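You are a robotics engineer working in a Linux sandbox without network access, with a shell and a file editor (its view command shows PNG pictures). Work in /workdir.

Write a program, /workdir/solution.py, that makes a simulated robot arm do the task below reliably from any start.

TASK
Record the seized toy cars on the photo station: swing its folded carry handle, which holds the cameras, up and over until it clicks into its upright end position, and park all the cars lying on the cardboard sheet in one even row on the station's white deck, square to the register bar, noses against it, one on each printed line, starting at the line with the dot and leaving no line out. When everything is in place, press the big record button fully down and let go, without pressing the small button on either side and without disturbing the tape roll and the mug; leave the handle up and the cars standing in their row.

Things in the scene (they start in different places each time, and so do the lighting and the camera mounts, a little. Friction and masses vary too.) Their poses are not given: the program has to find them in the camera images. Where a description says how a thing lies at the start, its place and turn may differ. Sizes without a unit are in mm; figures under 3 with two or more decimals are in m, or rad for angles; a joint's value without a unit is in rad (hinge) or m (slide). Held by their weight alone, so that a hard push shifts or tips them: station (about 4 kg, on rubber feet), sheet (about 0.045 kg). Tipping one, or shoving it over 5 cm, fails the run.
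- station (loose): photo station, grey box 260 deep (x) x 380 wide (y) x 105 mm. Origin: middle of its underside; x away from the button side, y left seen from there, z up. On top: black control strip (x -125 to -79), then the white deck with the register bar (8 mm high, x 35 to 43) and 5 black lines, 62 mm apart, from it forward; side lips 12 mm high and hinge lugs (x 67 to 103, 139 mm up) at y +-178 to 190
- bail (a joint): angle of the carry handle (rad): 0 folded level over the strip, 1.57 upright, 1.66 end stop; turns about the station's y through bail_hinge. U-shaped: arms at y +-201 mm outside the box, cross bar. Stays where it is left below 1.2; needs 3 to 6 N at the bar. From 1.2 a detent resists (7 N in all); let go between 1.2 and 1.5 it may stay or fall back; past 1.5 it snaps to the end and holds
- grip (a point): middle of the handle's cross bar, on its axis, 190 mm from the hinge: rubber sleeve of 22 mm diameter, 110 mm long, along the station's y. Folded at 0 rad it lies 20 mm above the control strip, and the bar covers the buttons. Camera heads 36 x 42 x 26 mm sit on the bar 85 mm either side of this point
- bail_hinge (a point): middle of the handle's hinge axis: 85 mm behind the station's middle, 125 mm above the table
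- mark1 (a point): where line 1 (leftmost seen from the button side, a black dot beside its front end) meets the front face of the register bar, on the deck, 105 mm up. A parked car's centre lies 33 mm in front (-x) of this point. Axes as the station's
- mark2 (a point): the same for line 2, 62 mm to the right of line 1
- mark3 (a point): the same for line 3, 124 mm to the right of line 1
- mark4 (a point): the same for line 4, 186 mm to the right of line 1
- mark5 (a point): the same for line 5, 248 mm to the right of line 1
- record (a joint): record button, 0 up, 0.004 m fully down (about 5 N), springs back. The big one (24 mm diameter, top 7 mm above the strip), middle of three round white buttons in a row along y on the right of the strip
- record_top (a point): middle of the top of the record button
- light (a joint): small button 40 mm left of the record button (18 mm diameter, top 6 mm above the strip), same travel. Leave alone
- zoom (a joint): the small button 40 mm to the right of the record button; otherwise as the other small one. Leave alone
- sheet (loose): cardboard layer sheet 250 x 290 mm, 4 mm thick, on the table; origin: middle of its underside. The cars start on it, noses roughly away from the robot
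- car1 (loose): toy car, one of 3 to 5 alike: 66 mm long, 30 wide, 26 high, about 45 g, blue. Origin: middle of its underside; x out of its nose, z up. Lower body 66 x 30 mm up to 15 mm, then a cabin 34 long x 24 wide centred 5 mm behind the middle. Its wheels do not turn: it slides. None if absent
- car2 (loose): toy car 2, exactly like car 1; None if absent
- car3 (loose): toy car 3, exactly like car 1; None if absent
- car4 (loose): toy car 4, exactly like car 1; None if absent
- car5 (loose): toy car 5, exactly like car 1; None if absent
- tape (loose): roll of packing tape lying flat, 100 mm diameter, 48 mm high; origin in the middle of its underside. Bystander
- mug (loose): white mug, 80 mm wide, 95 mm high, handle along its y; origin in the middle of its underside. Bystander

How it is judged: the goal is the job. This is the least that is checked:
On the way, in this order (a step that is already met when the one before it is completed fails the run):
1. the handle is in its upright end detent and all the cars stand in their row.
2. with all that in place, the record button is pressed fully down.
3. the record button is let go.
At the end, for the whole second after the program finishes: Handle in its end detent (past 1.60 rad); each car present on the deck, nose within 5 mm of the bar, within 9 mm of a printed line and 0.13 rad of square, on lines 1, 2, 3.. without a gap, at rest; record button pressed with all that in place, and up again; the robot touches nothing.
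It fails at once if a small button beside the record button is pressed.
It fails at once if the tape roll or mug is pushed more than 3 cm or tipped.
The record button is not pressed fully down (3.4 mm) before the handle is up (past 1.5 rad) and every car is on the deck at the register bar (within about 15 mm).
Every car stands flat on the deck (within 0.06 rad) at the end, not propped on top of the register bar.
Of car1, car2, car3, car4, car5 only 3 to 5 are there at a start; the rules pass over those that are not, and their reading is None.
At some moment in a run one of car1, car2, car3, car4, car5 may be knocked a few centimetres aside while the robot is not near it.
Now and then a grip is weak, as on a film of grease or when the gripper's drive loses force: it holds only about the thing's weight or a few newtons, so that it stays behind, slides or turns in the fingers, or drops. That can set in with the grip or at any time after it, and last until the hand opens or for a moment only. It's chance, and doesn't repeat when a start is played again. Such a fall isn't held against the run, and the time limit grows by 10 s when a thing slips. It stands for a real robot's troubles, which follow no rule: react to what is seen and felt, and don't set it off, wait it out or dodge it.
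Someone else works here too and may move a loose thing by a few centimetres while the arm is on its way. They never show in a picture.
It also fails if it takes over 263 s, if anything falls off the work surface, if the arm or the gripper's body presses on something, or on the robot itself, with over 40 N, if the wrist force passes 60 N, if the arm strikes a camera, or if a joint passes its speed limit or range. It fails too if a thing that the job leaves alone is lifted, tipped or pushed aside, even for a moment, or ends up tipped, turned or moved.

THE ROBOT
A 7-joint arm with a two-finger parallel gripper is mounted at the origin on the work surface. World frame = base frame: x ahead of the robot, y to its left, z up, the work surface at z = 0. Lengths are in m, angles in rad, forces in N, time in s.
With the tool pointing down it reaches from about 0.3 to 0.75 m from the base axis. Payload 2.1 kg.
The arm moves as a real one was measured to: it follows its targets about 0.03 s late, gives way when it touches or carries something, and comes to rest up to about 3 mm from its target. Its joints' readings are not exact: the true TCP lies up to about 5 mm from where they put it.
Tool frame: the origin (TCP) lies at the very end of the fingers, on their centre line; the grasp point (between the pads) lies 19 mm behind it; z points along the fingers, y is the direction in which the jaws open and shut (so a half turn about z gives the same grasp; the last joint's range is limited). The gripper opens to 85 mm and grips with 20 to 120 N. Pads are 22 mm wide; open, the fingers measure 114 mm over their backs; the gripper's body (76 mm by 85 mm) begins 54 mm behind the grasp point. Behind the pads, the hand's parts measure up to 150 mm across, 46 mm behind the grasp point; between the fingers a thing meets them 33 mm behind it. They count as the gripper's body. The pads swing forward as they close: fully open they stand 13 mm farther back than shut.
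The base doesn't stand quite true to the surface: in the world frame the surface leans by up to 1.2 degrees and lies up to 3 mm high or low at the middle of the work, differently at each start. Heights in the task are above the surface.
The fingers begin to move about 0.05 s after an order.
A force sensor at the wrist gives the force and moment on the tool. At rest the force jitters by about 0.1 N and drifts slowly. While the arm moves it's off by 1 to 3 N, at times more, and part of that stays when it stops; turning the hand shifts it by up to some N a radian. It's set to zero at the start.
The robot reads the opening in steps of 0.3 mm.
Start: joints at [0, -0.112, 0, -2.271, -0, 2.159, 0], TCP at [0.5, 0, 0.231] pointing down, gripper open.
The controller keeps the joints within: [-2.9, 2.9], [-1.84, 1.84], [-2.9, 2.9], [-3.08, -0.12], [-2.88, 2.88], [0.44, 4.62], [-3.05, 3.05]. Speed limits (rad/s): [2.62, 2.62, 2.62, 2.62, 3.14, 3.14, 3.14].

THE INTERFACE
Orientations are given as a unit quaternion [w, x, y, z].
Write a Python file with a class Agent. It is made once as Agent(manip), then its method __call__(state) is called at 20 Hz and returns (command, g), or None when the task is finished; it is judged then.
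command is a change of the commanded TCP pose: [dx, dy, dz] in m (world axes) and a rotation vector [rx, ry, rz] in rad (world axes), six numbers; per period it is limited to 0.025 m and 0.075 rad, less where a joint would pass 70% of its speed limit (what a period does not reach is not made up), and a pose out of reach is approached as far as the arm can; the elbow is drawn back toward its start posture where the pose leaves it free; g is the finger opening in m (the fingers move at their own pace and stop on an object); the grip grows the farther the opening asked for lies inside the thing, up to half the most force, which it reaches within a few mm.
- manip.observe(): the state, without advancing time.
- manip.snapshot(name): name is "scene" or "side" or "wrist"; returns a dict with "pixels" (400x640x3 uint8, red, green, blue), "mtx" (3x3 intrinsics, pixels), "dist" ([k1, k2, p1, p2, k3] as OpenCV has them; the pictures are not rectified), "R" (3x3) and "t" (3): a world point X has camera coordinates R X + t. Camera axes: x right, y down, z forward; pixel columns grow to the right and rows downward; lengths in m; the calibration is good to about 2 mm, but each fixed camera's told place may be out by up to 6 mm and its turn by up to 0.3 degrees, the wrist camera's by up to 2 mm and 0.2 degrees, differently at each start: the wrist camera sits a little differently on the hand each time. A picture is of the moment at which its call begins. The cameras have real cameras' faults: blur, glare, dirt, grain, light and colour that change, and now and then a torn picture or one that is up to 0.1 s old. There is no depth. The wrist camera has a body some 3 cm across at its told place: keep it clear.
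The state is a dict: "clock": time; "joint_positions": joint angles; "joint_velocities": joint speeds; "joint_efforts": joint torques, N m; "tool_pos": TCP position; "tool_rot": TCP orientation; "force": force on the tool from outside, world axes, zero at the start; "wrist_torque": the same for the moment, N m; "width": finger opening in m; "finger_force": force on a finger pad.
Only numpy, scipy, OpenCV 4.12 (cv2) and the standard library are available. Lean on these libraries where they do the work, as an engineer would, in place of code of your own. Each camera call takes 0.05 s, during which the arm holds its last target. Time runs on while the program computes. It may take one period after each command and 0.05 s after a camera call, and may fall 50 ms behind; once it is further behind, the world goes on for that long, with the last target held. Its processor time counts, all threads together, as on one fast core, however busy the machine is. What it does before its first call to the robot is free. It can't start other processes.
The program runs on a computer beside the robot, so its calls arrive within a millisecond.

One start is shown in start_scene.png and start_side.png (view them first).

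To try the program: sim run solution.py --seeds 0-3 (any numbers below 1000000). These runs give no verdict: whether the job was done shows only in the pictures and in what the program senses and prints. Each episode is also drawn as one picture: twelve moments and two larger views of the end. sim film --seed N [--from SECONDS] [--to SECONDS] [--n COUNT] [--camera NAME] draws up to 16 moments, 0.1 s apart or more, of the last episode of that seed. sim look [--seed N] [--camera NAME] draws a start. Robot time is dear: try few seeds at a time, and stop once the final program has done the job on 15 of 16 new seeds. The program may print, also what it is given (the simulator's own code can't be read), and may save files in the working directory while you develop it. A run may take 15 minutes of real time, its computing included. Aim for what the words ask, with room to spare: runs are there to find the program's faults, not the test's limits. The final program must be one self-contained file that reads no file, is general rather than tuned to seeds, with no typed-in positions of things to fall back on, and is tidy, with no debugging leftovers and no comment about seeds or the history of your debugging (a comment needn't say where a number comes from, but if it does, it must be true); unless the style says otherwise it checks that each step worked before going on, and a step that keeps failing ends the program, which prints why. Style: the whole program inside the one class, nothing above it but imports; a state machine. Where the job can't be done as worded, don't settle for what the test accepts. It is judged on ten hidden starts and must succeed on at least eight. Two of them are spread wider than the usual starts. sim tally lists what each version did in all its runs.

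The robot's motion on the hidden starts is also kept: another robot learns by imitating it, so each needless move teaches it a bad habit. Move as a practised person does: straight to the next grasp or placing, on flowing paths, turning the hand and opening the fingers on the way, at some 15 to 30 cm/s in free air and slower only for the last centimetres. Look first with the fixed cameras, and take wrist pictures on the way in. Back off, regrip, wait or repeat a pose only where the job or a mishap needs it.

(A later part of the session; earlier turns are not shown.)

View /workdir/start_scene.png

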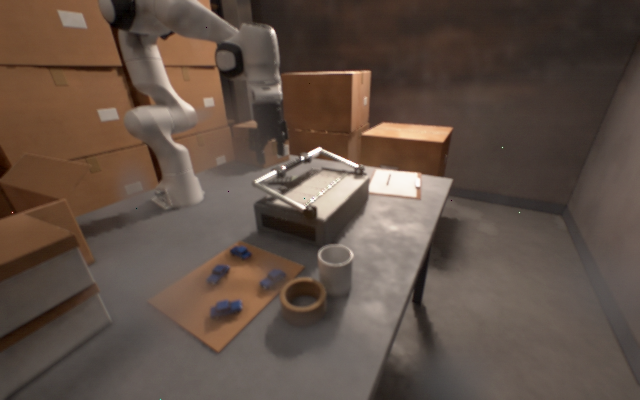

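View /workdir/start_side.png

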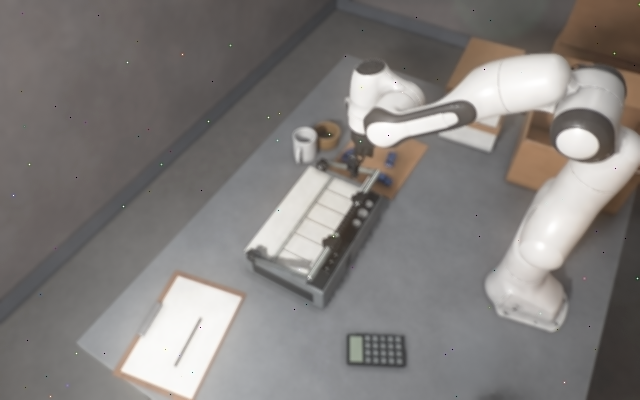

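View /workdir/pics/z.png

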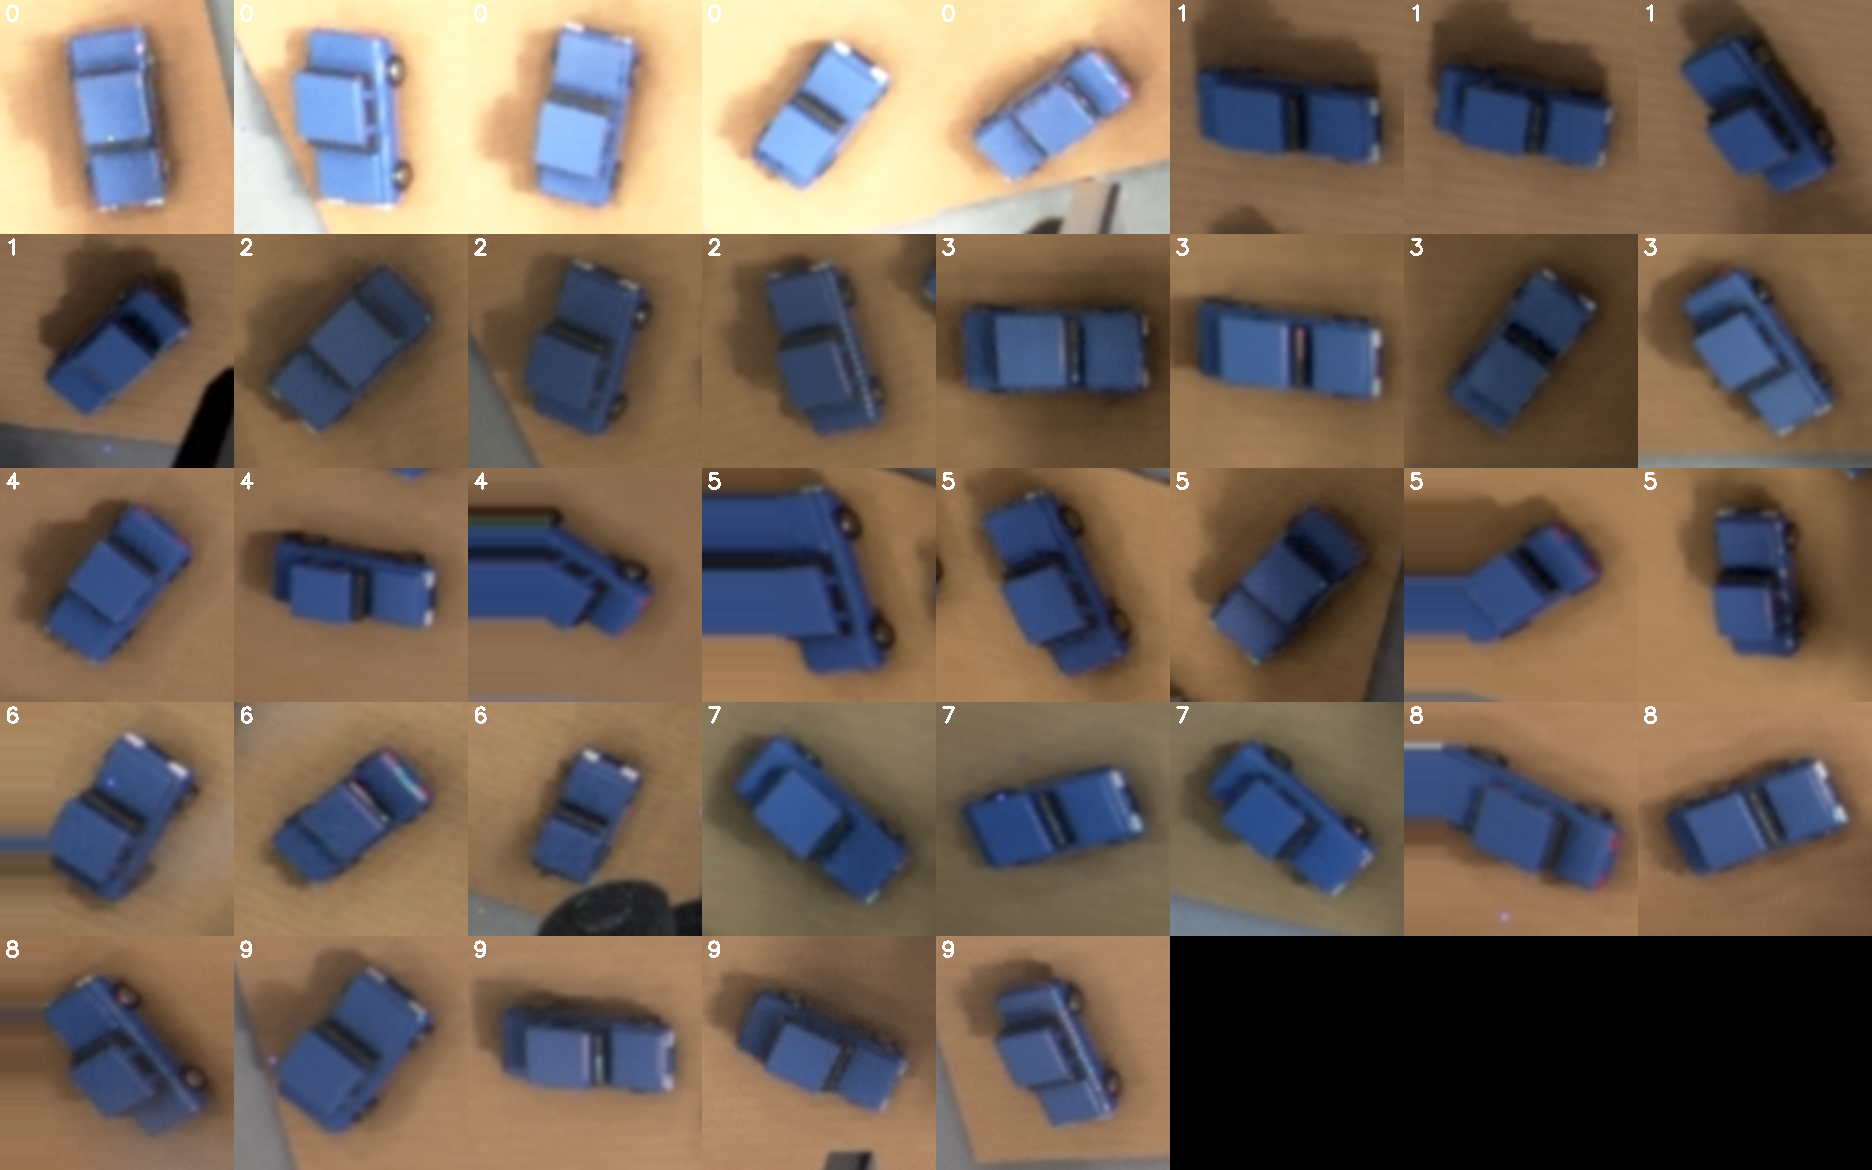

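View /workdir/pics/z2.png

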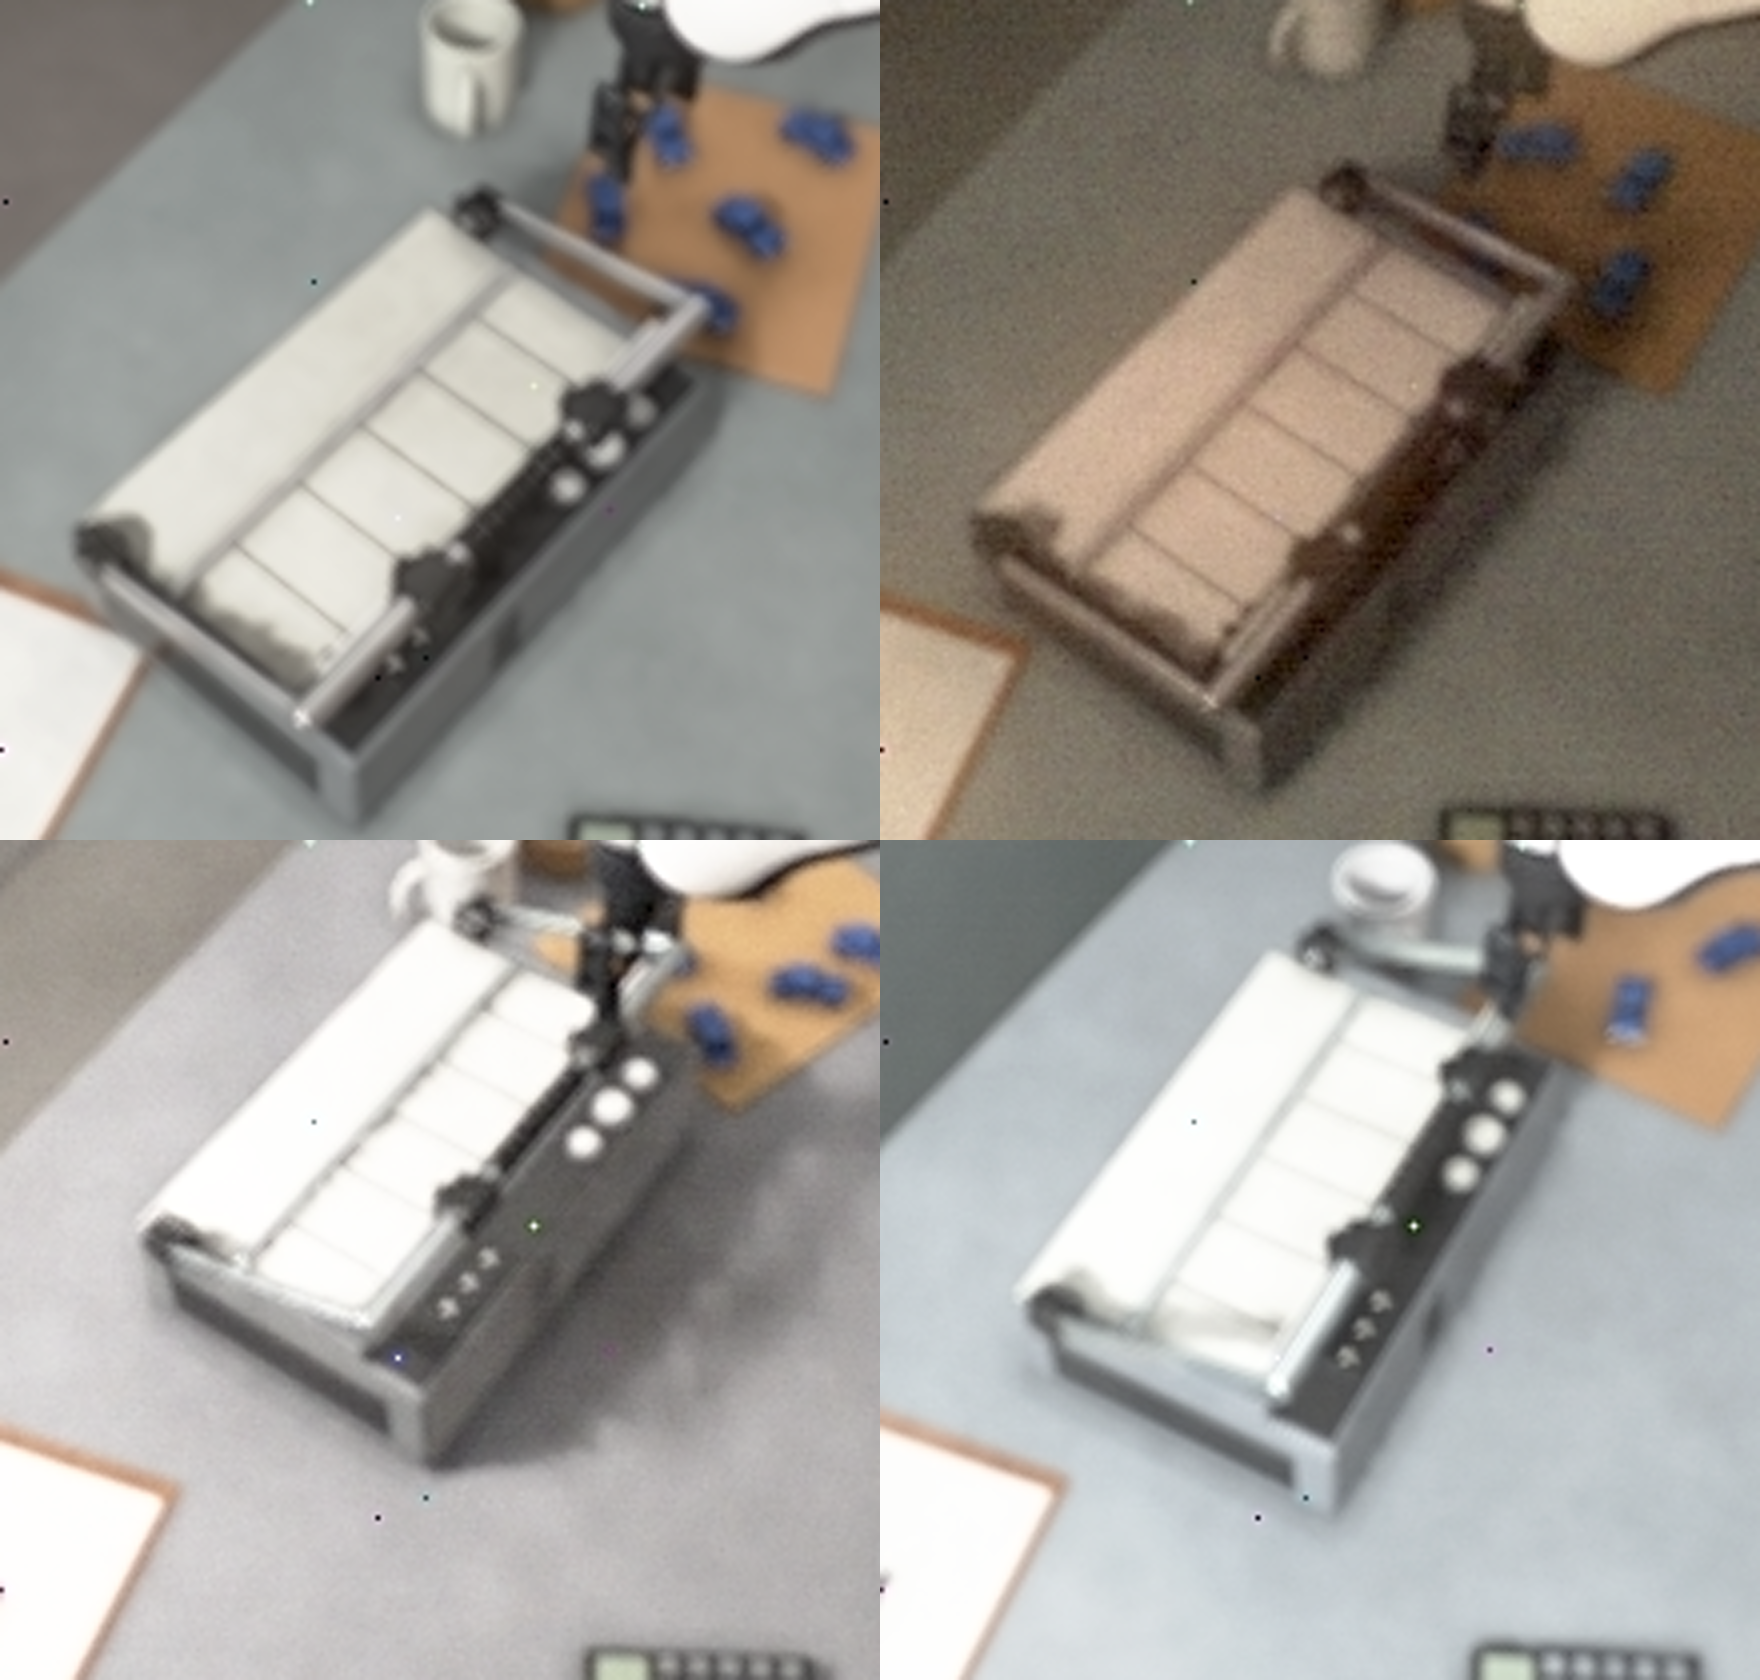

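```bash
cd /workdir; cat > lib.py <<'E'
import pickle,cv2,numpy as np,time
from scipy.spatial.transform import Rotation as Rot
def proj(c,P):
    Q=P@c['R'].T+c['t']; x=Q[...,:2]/Q[...,2:]; r=(x*x).sum(-1,keepdims=True); k=c['dist']
    x=x*(1+k[0]*r+k[1]*r*r); K=c['mtx']
    return x*[K[0,0],K[1,1]]+K[:2,2]
def rz(a): return Rot.from_rotvec([0,0,a]).as_matrix()
def rect(c,o,R,xs,ys,z,img=None):
    X,Y=np.meshgrid(xs,ys,indexing='ij'); P=np.stack([X,Y,X*0+z],-1)@R.T+o
    uv=proj(c,P).astype(np.float32)
    return cv2.remap(c['pixels'] if img is None else img,uv,None,cv2.INTER_LINEAR)
def coarse(c):
    g=cv2.GaussianBlur(cv2.medianBlur(c['pixels'],3).min(2).astype(np.float32),(0,0),1)
    s=.006; xs=np.arange(.1,1.05,s); ys=np.arange(-.6,.75,s)
    im=np.log(rect(c,np.zeros(3),np.eye(3),xs,ys,.105,g)+20)
    n=42; u=np.arange(-n,n+1)*s; X,Y=np.meshgrid(u,u,indexing='ij'); best=(-9,)
    for a in np.arange(-.9,.91,.05):
        x=np.cos(a)*X+np.sin(a)*Y; y=-np.sin(a)*X+np.cos(a)*Y
        deck=(x>-.06)&(x<.13)&(abs(y)<.172); strip=(x>-.135)&(x<-.082)&(abs(y)<.19)
        rim=(x>-.08)&(x<.155)&(abs(y)<.21)&~((x<.132)&(abs(y)<.178))
        T=(deck/deck.sum()-.5*strip/strip.sum()-.5*rim/rim.sum()).astype(np.float32)
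        r=cv2.matchTemplate(im,T,cv2.TM_CCORR); _,v,_,l=cv2.minMaxLoc(r)
        if v>best[0]: best=(v,xs[l[1]+n],ys[l[0]+n],a)
    return best
E
cat > t1.py <<'E'
from lib import *
T=[]
for k in range(10):
    d=pickle.load(open(f'data/p0_{k}.pkl','rb'))
    t=time.time(); b=coarse(d['side'][0]); print(k,np.round(b,3),time.time()-t)
    row=[]
    for n in('side','wrist'):
        im=rect(d[n][0],np.array([b[1],b[2],0]),rz(b[3]),np.arange(.16,-.16,-.001),np.arange(.23,-.23,-.001),.105)
        for y in(124,62,0,-62,-124): cv2.line(im,(230-y,125),(230-y,140),(255,0,0))
        cv2.rectangle(im,(40,30),(420,239),(0,255,0)); row.append(im)
    T.append(np.hstack(row))
cv2.imwrite('pics/z.png',np.vstack([np.hstack(T[i:i+2]) for i in range(0,10,2)])[...,::-1])
E
python3 t1.py
```

View /workdir/pics/z.png

```text
0 [ 1.094  0.352  0.492 -0.9  ] 0.1256701946258545
1 [0.755 0.514 0.258 0.1  ] 0.05278825759887695
2 [ 1.     0.352  0.492 -0.9  ] 0.05291342735290527
3 [ 0.88   0.352  0.492 -0.9  ] 0.04430699348449707
4 [ 0.977  0.352  0.492 -0.9  ] 0.05364036560058594
5 [ 1.157  0.352  0.492 -0.9  ] 0.042215824127197266
6 [ 0.969  0.37   0.492 -0.9  ] 0.04640316963195801
7 [ 0.833  0.352  0.492 -0.9  ] 0.04771590232849121
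8 [ 1.224  0.352  0.492 -0.9  ] 0.042299747467041016
9 [ 0.913  0.352  0.492 -0.9  ] 0.041719913482666016
```

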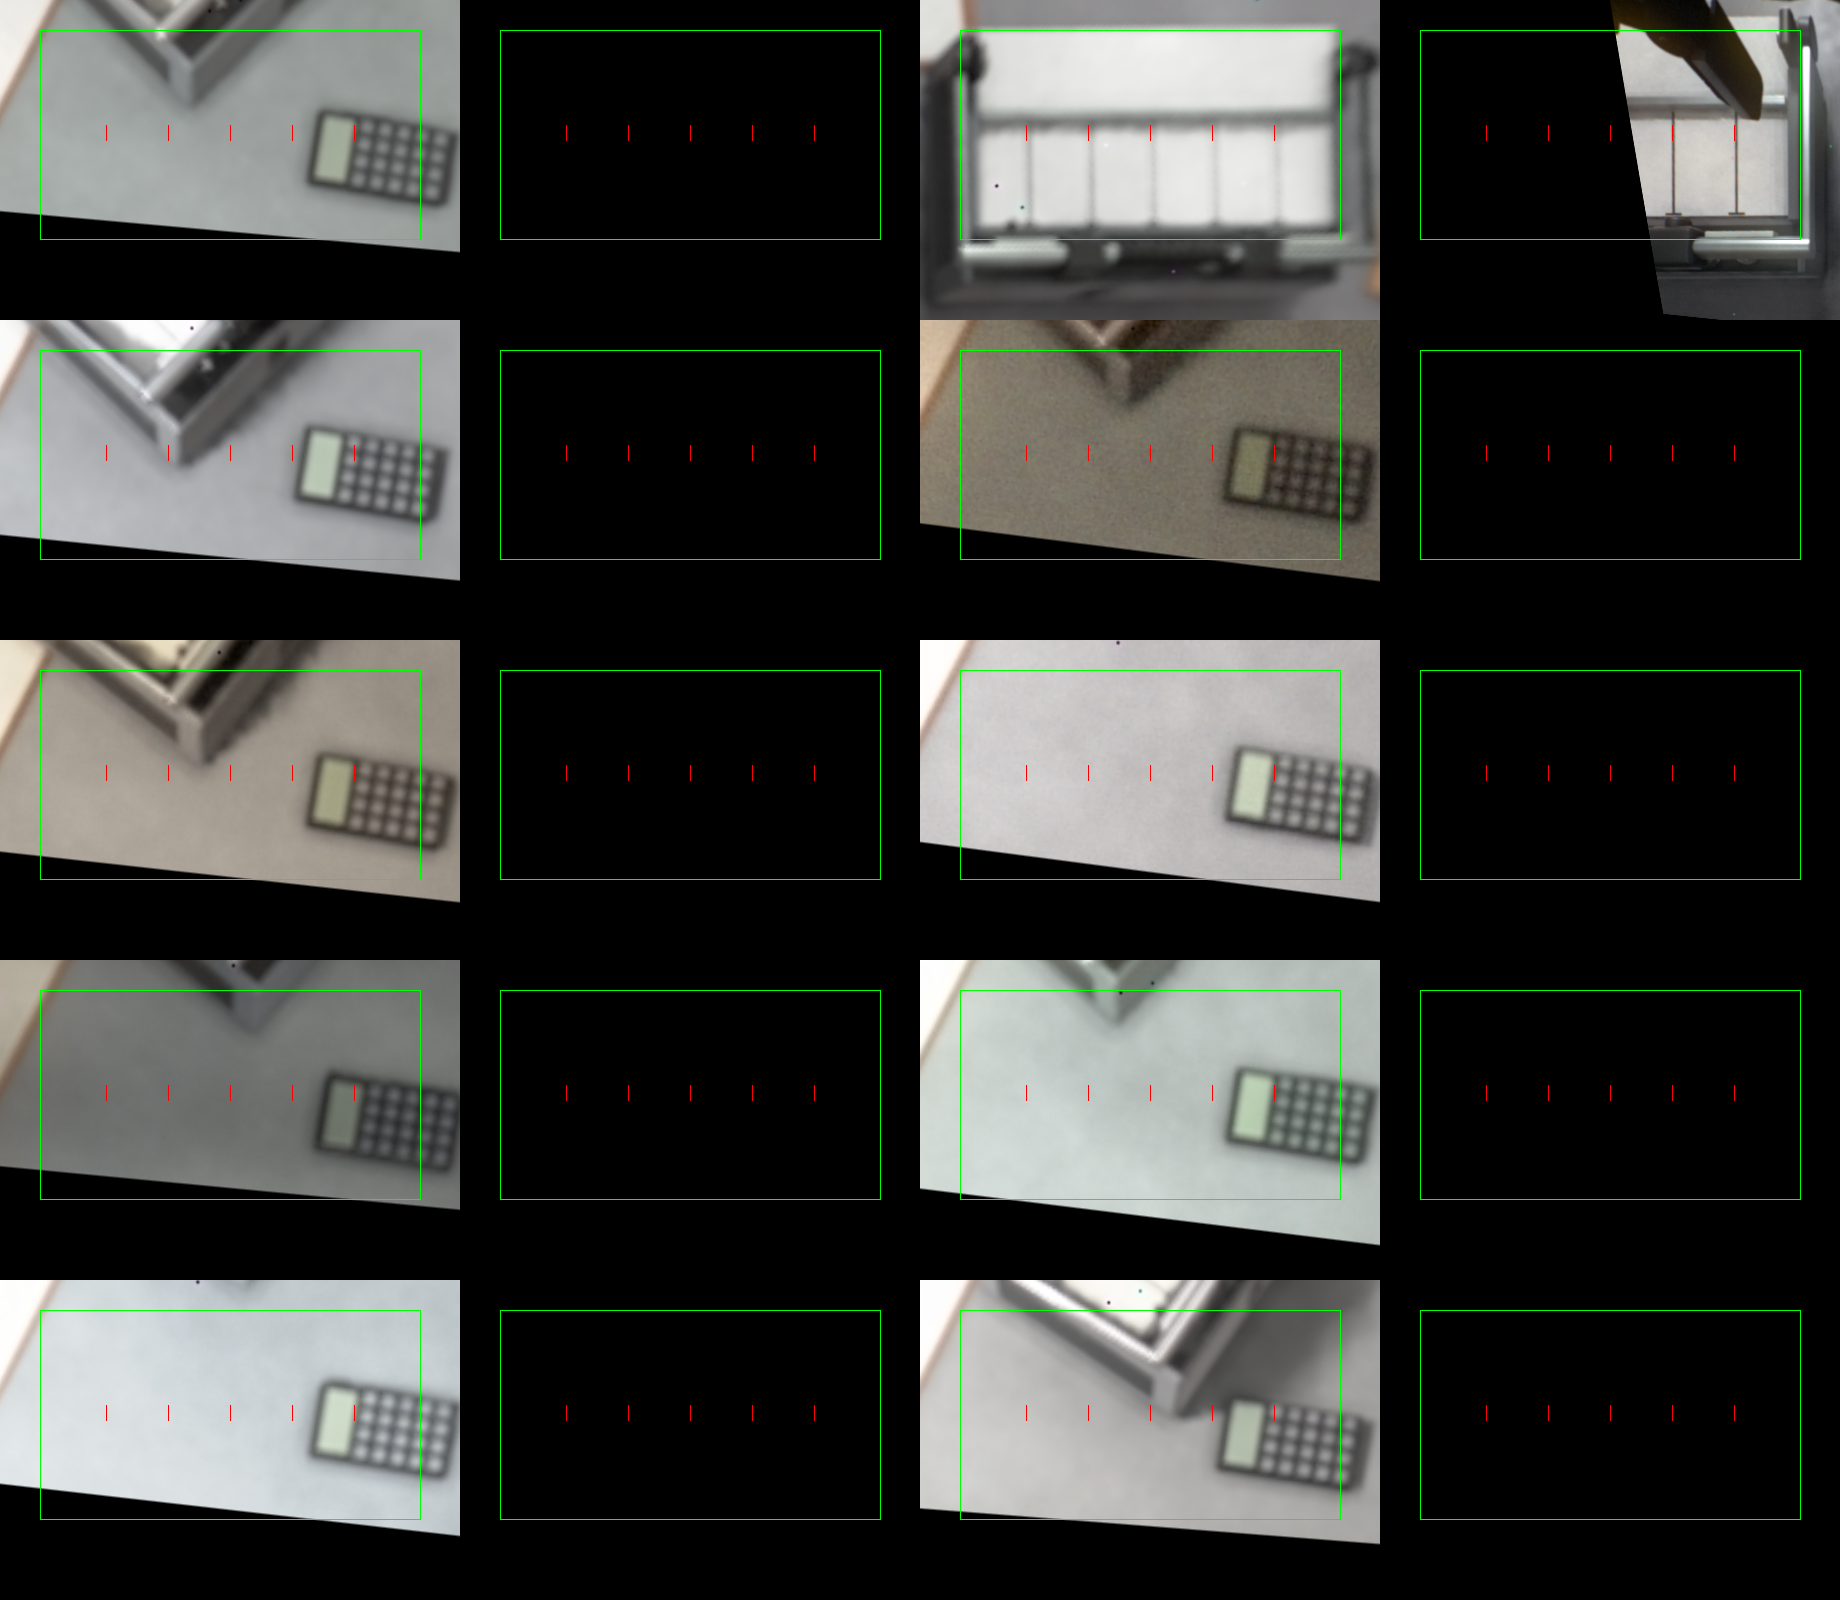

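```bash
cd /workdir; sed -i 's/uv,None,cv2.INTER_LINEAR)/uv,None,cv2.INTER_LINEAR,borderMode=cv2.BORDER_REPLICATE)/' lib.py; python3 t1.py
```

View /workdir/pics/z.png

```text
0 [ 0.639  0.544  0.234 -0.1  ] 0.057698726654052734
1 [0.755 0.514 0.258 0.1  ] 0.04693317413330078
2 [ 0.762  0.526  0.276 -0.1  ] 0.04869723320007324
3 [ 0.78   0.538  0.21  -0.1  ] 0.04961800575256348
4 [0.725 0.55  0.252 0.   ] 0.04475855827331543
5 [0.569 0.628 0.102 0.   ] 0.04544973373413086
6 [0.714 0.556 0.168 0.   ] 0.044594526290893555
7 [ 0.621  0.574  0.204 -0.05 ] 0.03947591781616211
8 [0.602 0.61  0.126 0.1  ] 0.04179954528808594
9 [0.575 0.496 0.246 0.1  ] 0.055700063705444336
```

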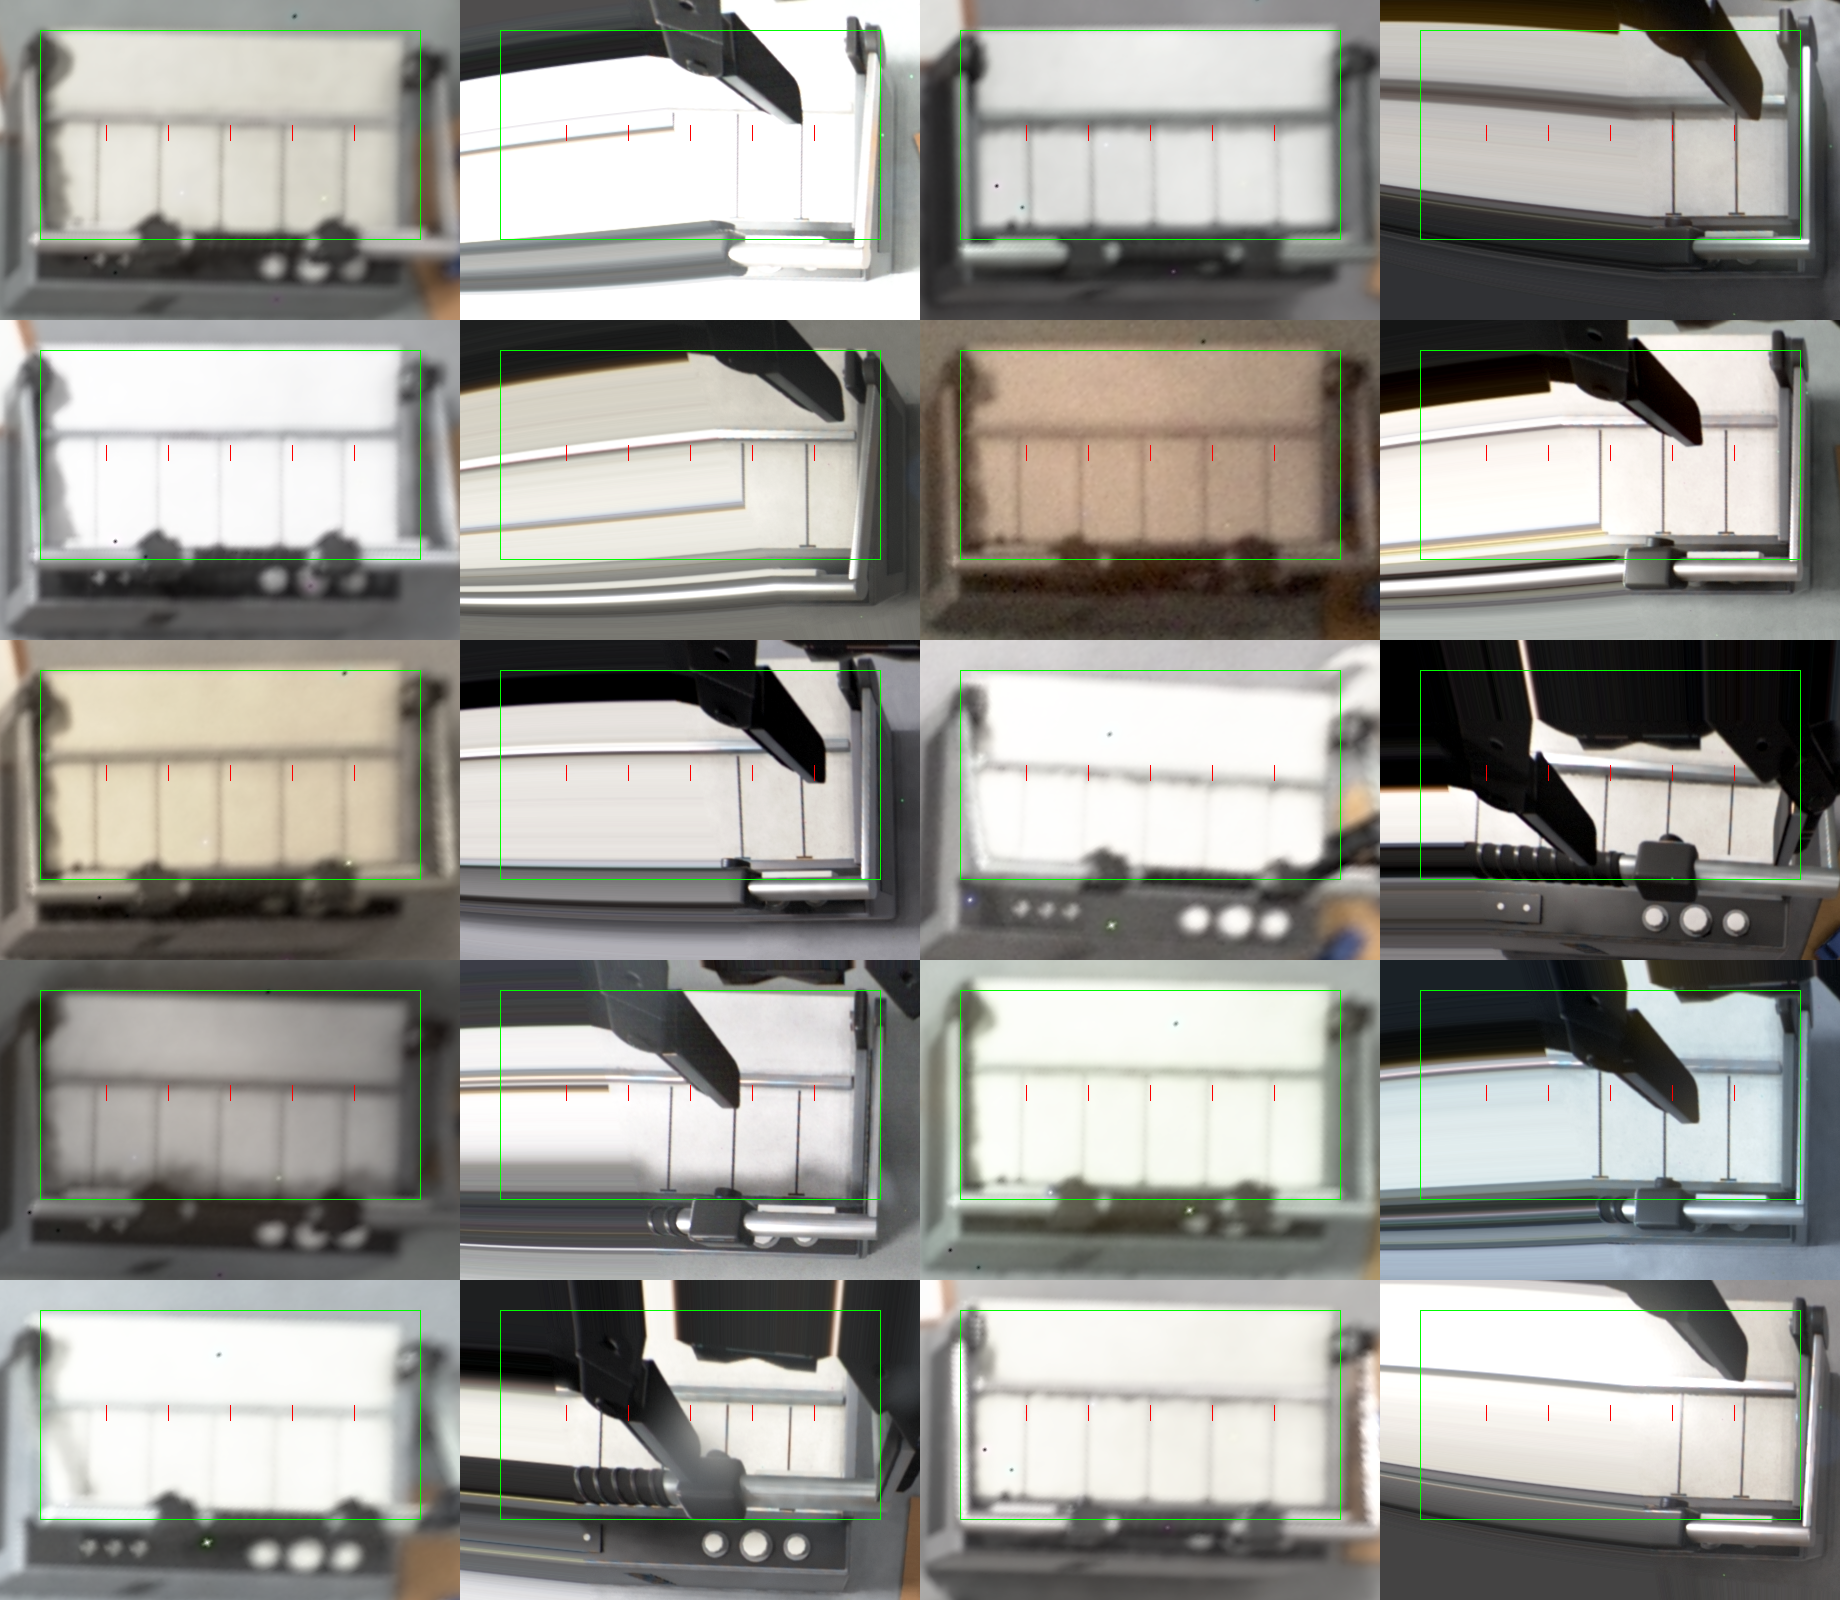

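```bash
cd /workdir; cat > probe1.py <<'E'
import os,sys
E
cat lib.py >> probe1.py; cat >> probe1.py <<'E'
def down(a): return Rot.from_rotvec([0,0,a])*Rot.from_rotvec([np.pi,0,0])
class Agent:
    def __init__(s,m):
        s.m=m; s.gen=None; s.log=[]; s.pics=[]; s.g=.085
    def snap(s,tag,n='wrist'):
        st=s.m.observe(); c=s.m.snapshot(n); c['tag']=tag; c['st']=st; c['name']=n; s.pics.append(c); return c
    def step(s,p,R):
        d=np.r_[p-s.p,(R*s.R.inv()).as_rotvec()]; s.p=p; s.R=R; return d
    def move(s,p,R,v=.25,shots=None,wait=6):
        p0,R0=s.p,s.R; rv=(R*R0.inv()).as_rotvec(); p=np.array(p)
        n=int(max(np.linalg.norm(p-p0)/v,np.linalg.norm(rv)/1.3)*1.5/.05)+2
        for i in range(1,n+1):
            u=i/n; u=u*u*(3-2*u)
            yield s.step(p0+(p-p0)*u,Rot.from_rotvec(rv*u)*R0)
            if shots and i%4==0: s.snap(shots)
        for i in range(wait): yield np.zeros(6)
    def run(s):
        c=s.snap('s','side'); s.snap('s','scene'); b=coarse(c); o=np.array([b[1],b[2],0]); R=rz(b[3]); a=b[3]
        w=s.snap('start')
        f=w['pixels'].astype(float); m=((f[...,2]>1.5*f[...,0]+8)&(f[...,2]>1.25*f[...,1])).astype(np.uint8)
        m=cv2.morphologyEx(m,cv2.MORPH_CLOSE,np.ones((7,7))); n,l,ss,cc=cv2.connectedComponentsWithStats(m)
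        def back(c,uv,z):
            x=cv2.undistortPoints(np.array(uv,float).reshape(-1,1,2),c['mtx'],c['dist'])[:,0]; d=np.c_[x,np.ones(len(x))]@c['R']; C=-c['R'].T@c['t']; return C+d*((z-C[2])/d[:,2:])
        cars=[]
        for i in range(1,n):
            if ss[i,4]>900:
                P=back(w,np.argwhere(l==i)[:,::-1],.018); e=np.linalg.eigh(np.cov(P[:,:2].T))[1][:,1]; e*=np.sign(e[0]); cars.append((P.mean(0),np.arctan2(e[1],e[0])))
        yield from s.move(o+R@[-.02,.0,.27],down(a)); s.snap('st0')
        yield from s.move(o+R@[-.02,.1,.25],down(a),shots='mv'); s.snap('st1')
        yield from s.move(o+R@[-.1,0,.26],down(a-1.57),shots='mv'); s.snap('st2')
        cars.sort(key=lambda c:abs(c[0][1]+.22)); p,ya=cars[0]; p=p*[1,1,0]; print(p,ya)
        yield from s.move(p+[0,0,.24],down(ya),shots='mv'); s.snap('c0')
        for da in(1.5,-1.4,.7):
            yield from s.move(p+[0,0,.06],down(ya+da)); s.snap('c1')
        s.g=.052
        yield from s.move(p+[0,0,.10],down(ya)); s.snap('c2')
        yield from s.move(p+[0,0,.05],down(ya)); w=s.snap('c3')
        yield from s.move(p+[0,0,.018],down(ya)); s.snap('c4')
        f0=s.st['force'].copy()
        for i in range(60):
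            yield s.step(s.p-[0,0,.0007],s.R)
            if s.st['force'][2]-f0[2]>12: break
        print('touch',s.st['tool_pos'],s.p); s.snap('touch')
        yield from s.move(s.p+[0,0,.007],s.R); s.g=.02
        for i in range(14): yield np.zeros(6)
        s.snap('grip')
        yield from s.move(s.p+[0,0,.08],s.R); s.snap('held')
        yield from s.move(s.p-[0,0,.078],s.R); s.g=.045
        for i in range(10): yield np.zeros(6)
        yield from s.move(s.p+[0,0,.1],s.R); s.g=0
        for i in range(14): yield np.zeros(6)
        s.snap('shut')
    def __call__(s,st):
        s.st=st
        if s.gen is None:
            s.p=st['tool_pos'].copy(); s.R=Rot.from_quat(st['tool_rot'],scalar_first=True); s.gen=s.run()
        s.log.append((st,s.p.copy(),s.R.as_quat(),s.g))
        try: return next(s.gen),s.g
        except StopIteration:
            k=len([f for f in os.listdir('data') if f.startswith('p1_')]); pickle.dump((s.log,s.pics),open(f'data/p1_{k}.pkl','wb'))
E
sim run probe1.py --seeds 3; sim run probe1.py --seeds 8; cat > t2.py <<'E'
from lib import *
import sys
log,pics=pickle.load(open(sys.argv[1],'rb'))
T=[]
for c in pics:
    if c['name']=='wrist' and c['tag'] not in('mv','start'):
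        p=c['pixels'].copy(); cv2.putText(p,c['tag'],(5,20),0,.7,(255,0,0),2); T.append(p)
while len(T)%3: T.append(T[0]*0)
cv2.imwrite('pics/z.png',np.vstack([np.hstack(T[i:i+3]) for i in range(0,len(T),3)])[...,::-1])
E
python3 t2.py data/p1_1.pkl
```

View /workdir/pics/z.png

```text
seed 3: ran (29.85 s, 0.05 s of it while the program computed)
  peaks (forces smoothed over 0.04 s; joint_speed as a share of its limit): {'wrist_N': 31.6, 'joint_speed': 0.41}; upsets: ['station was moved 25 mm at 0.9 s']
  printed:
    [ 0.51582762 -0.21030434  0.        ] -0.7489521939728697
    touch [ 0.51541237 -0.20985852 -0.00346529] [ 0.51582762 -0.21030434 -0.01      ]
seed 3 drawn, picture: /workdir/pics/film_11_3.png
1 run
seed 8: ran (27.83 s, 0.23 s of it while the program computed)
  peaks (forces smoothed over 0.04 s; joint_speed as a share of its limit): {'wrist_N': 31.18, 'joint_speed': 0.4}
  printed:
    [ 0.50071664 -0.19901833  0.        ] -1.2517245629984437
    touch [ 0.50058906 -0.19859807  0.00306019] [ 0.50071664 -0.19901833 -0.0037    ]
seed 8 drawn, picture: /workdir/pics/film_12_8.png
1 run
```

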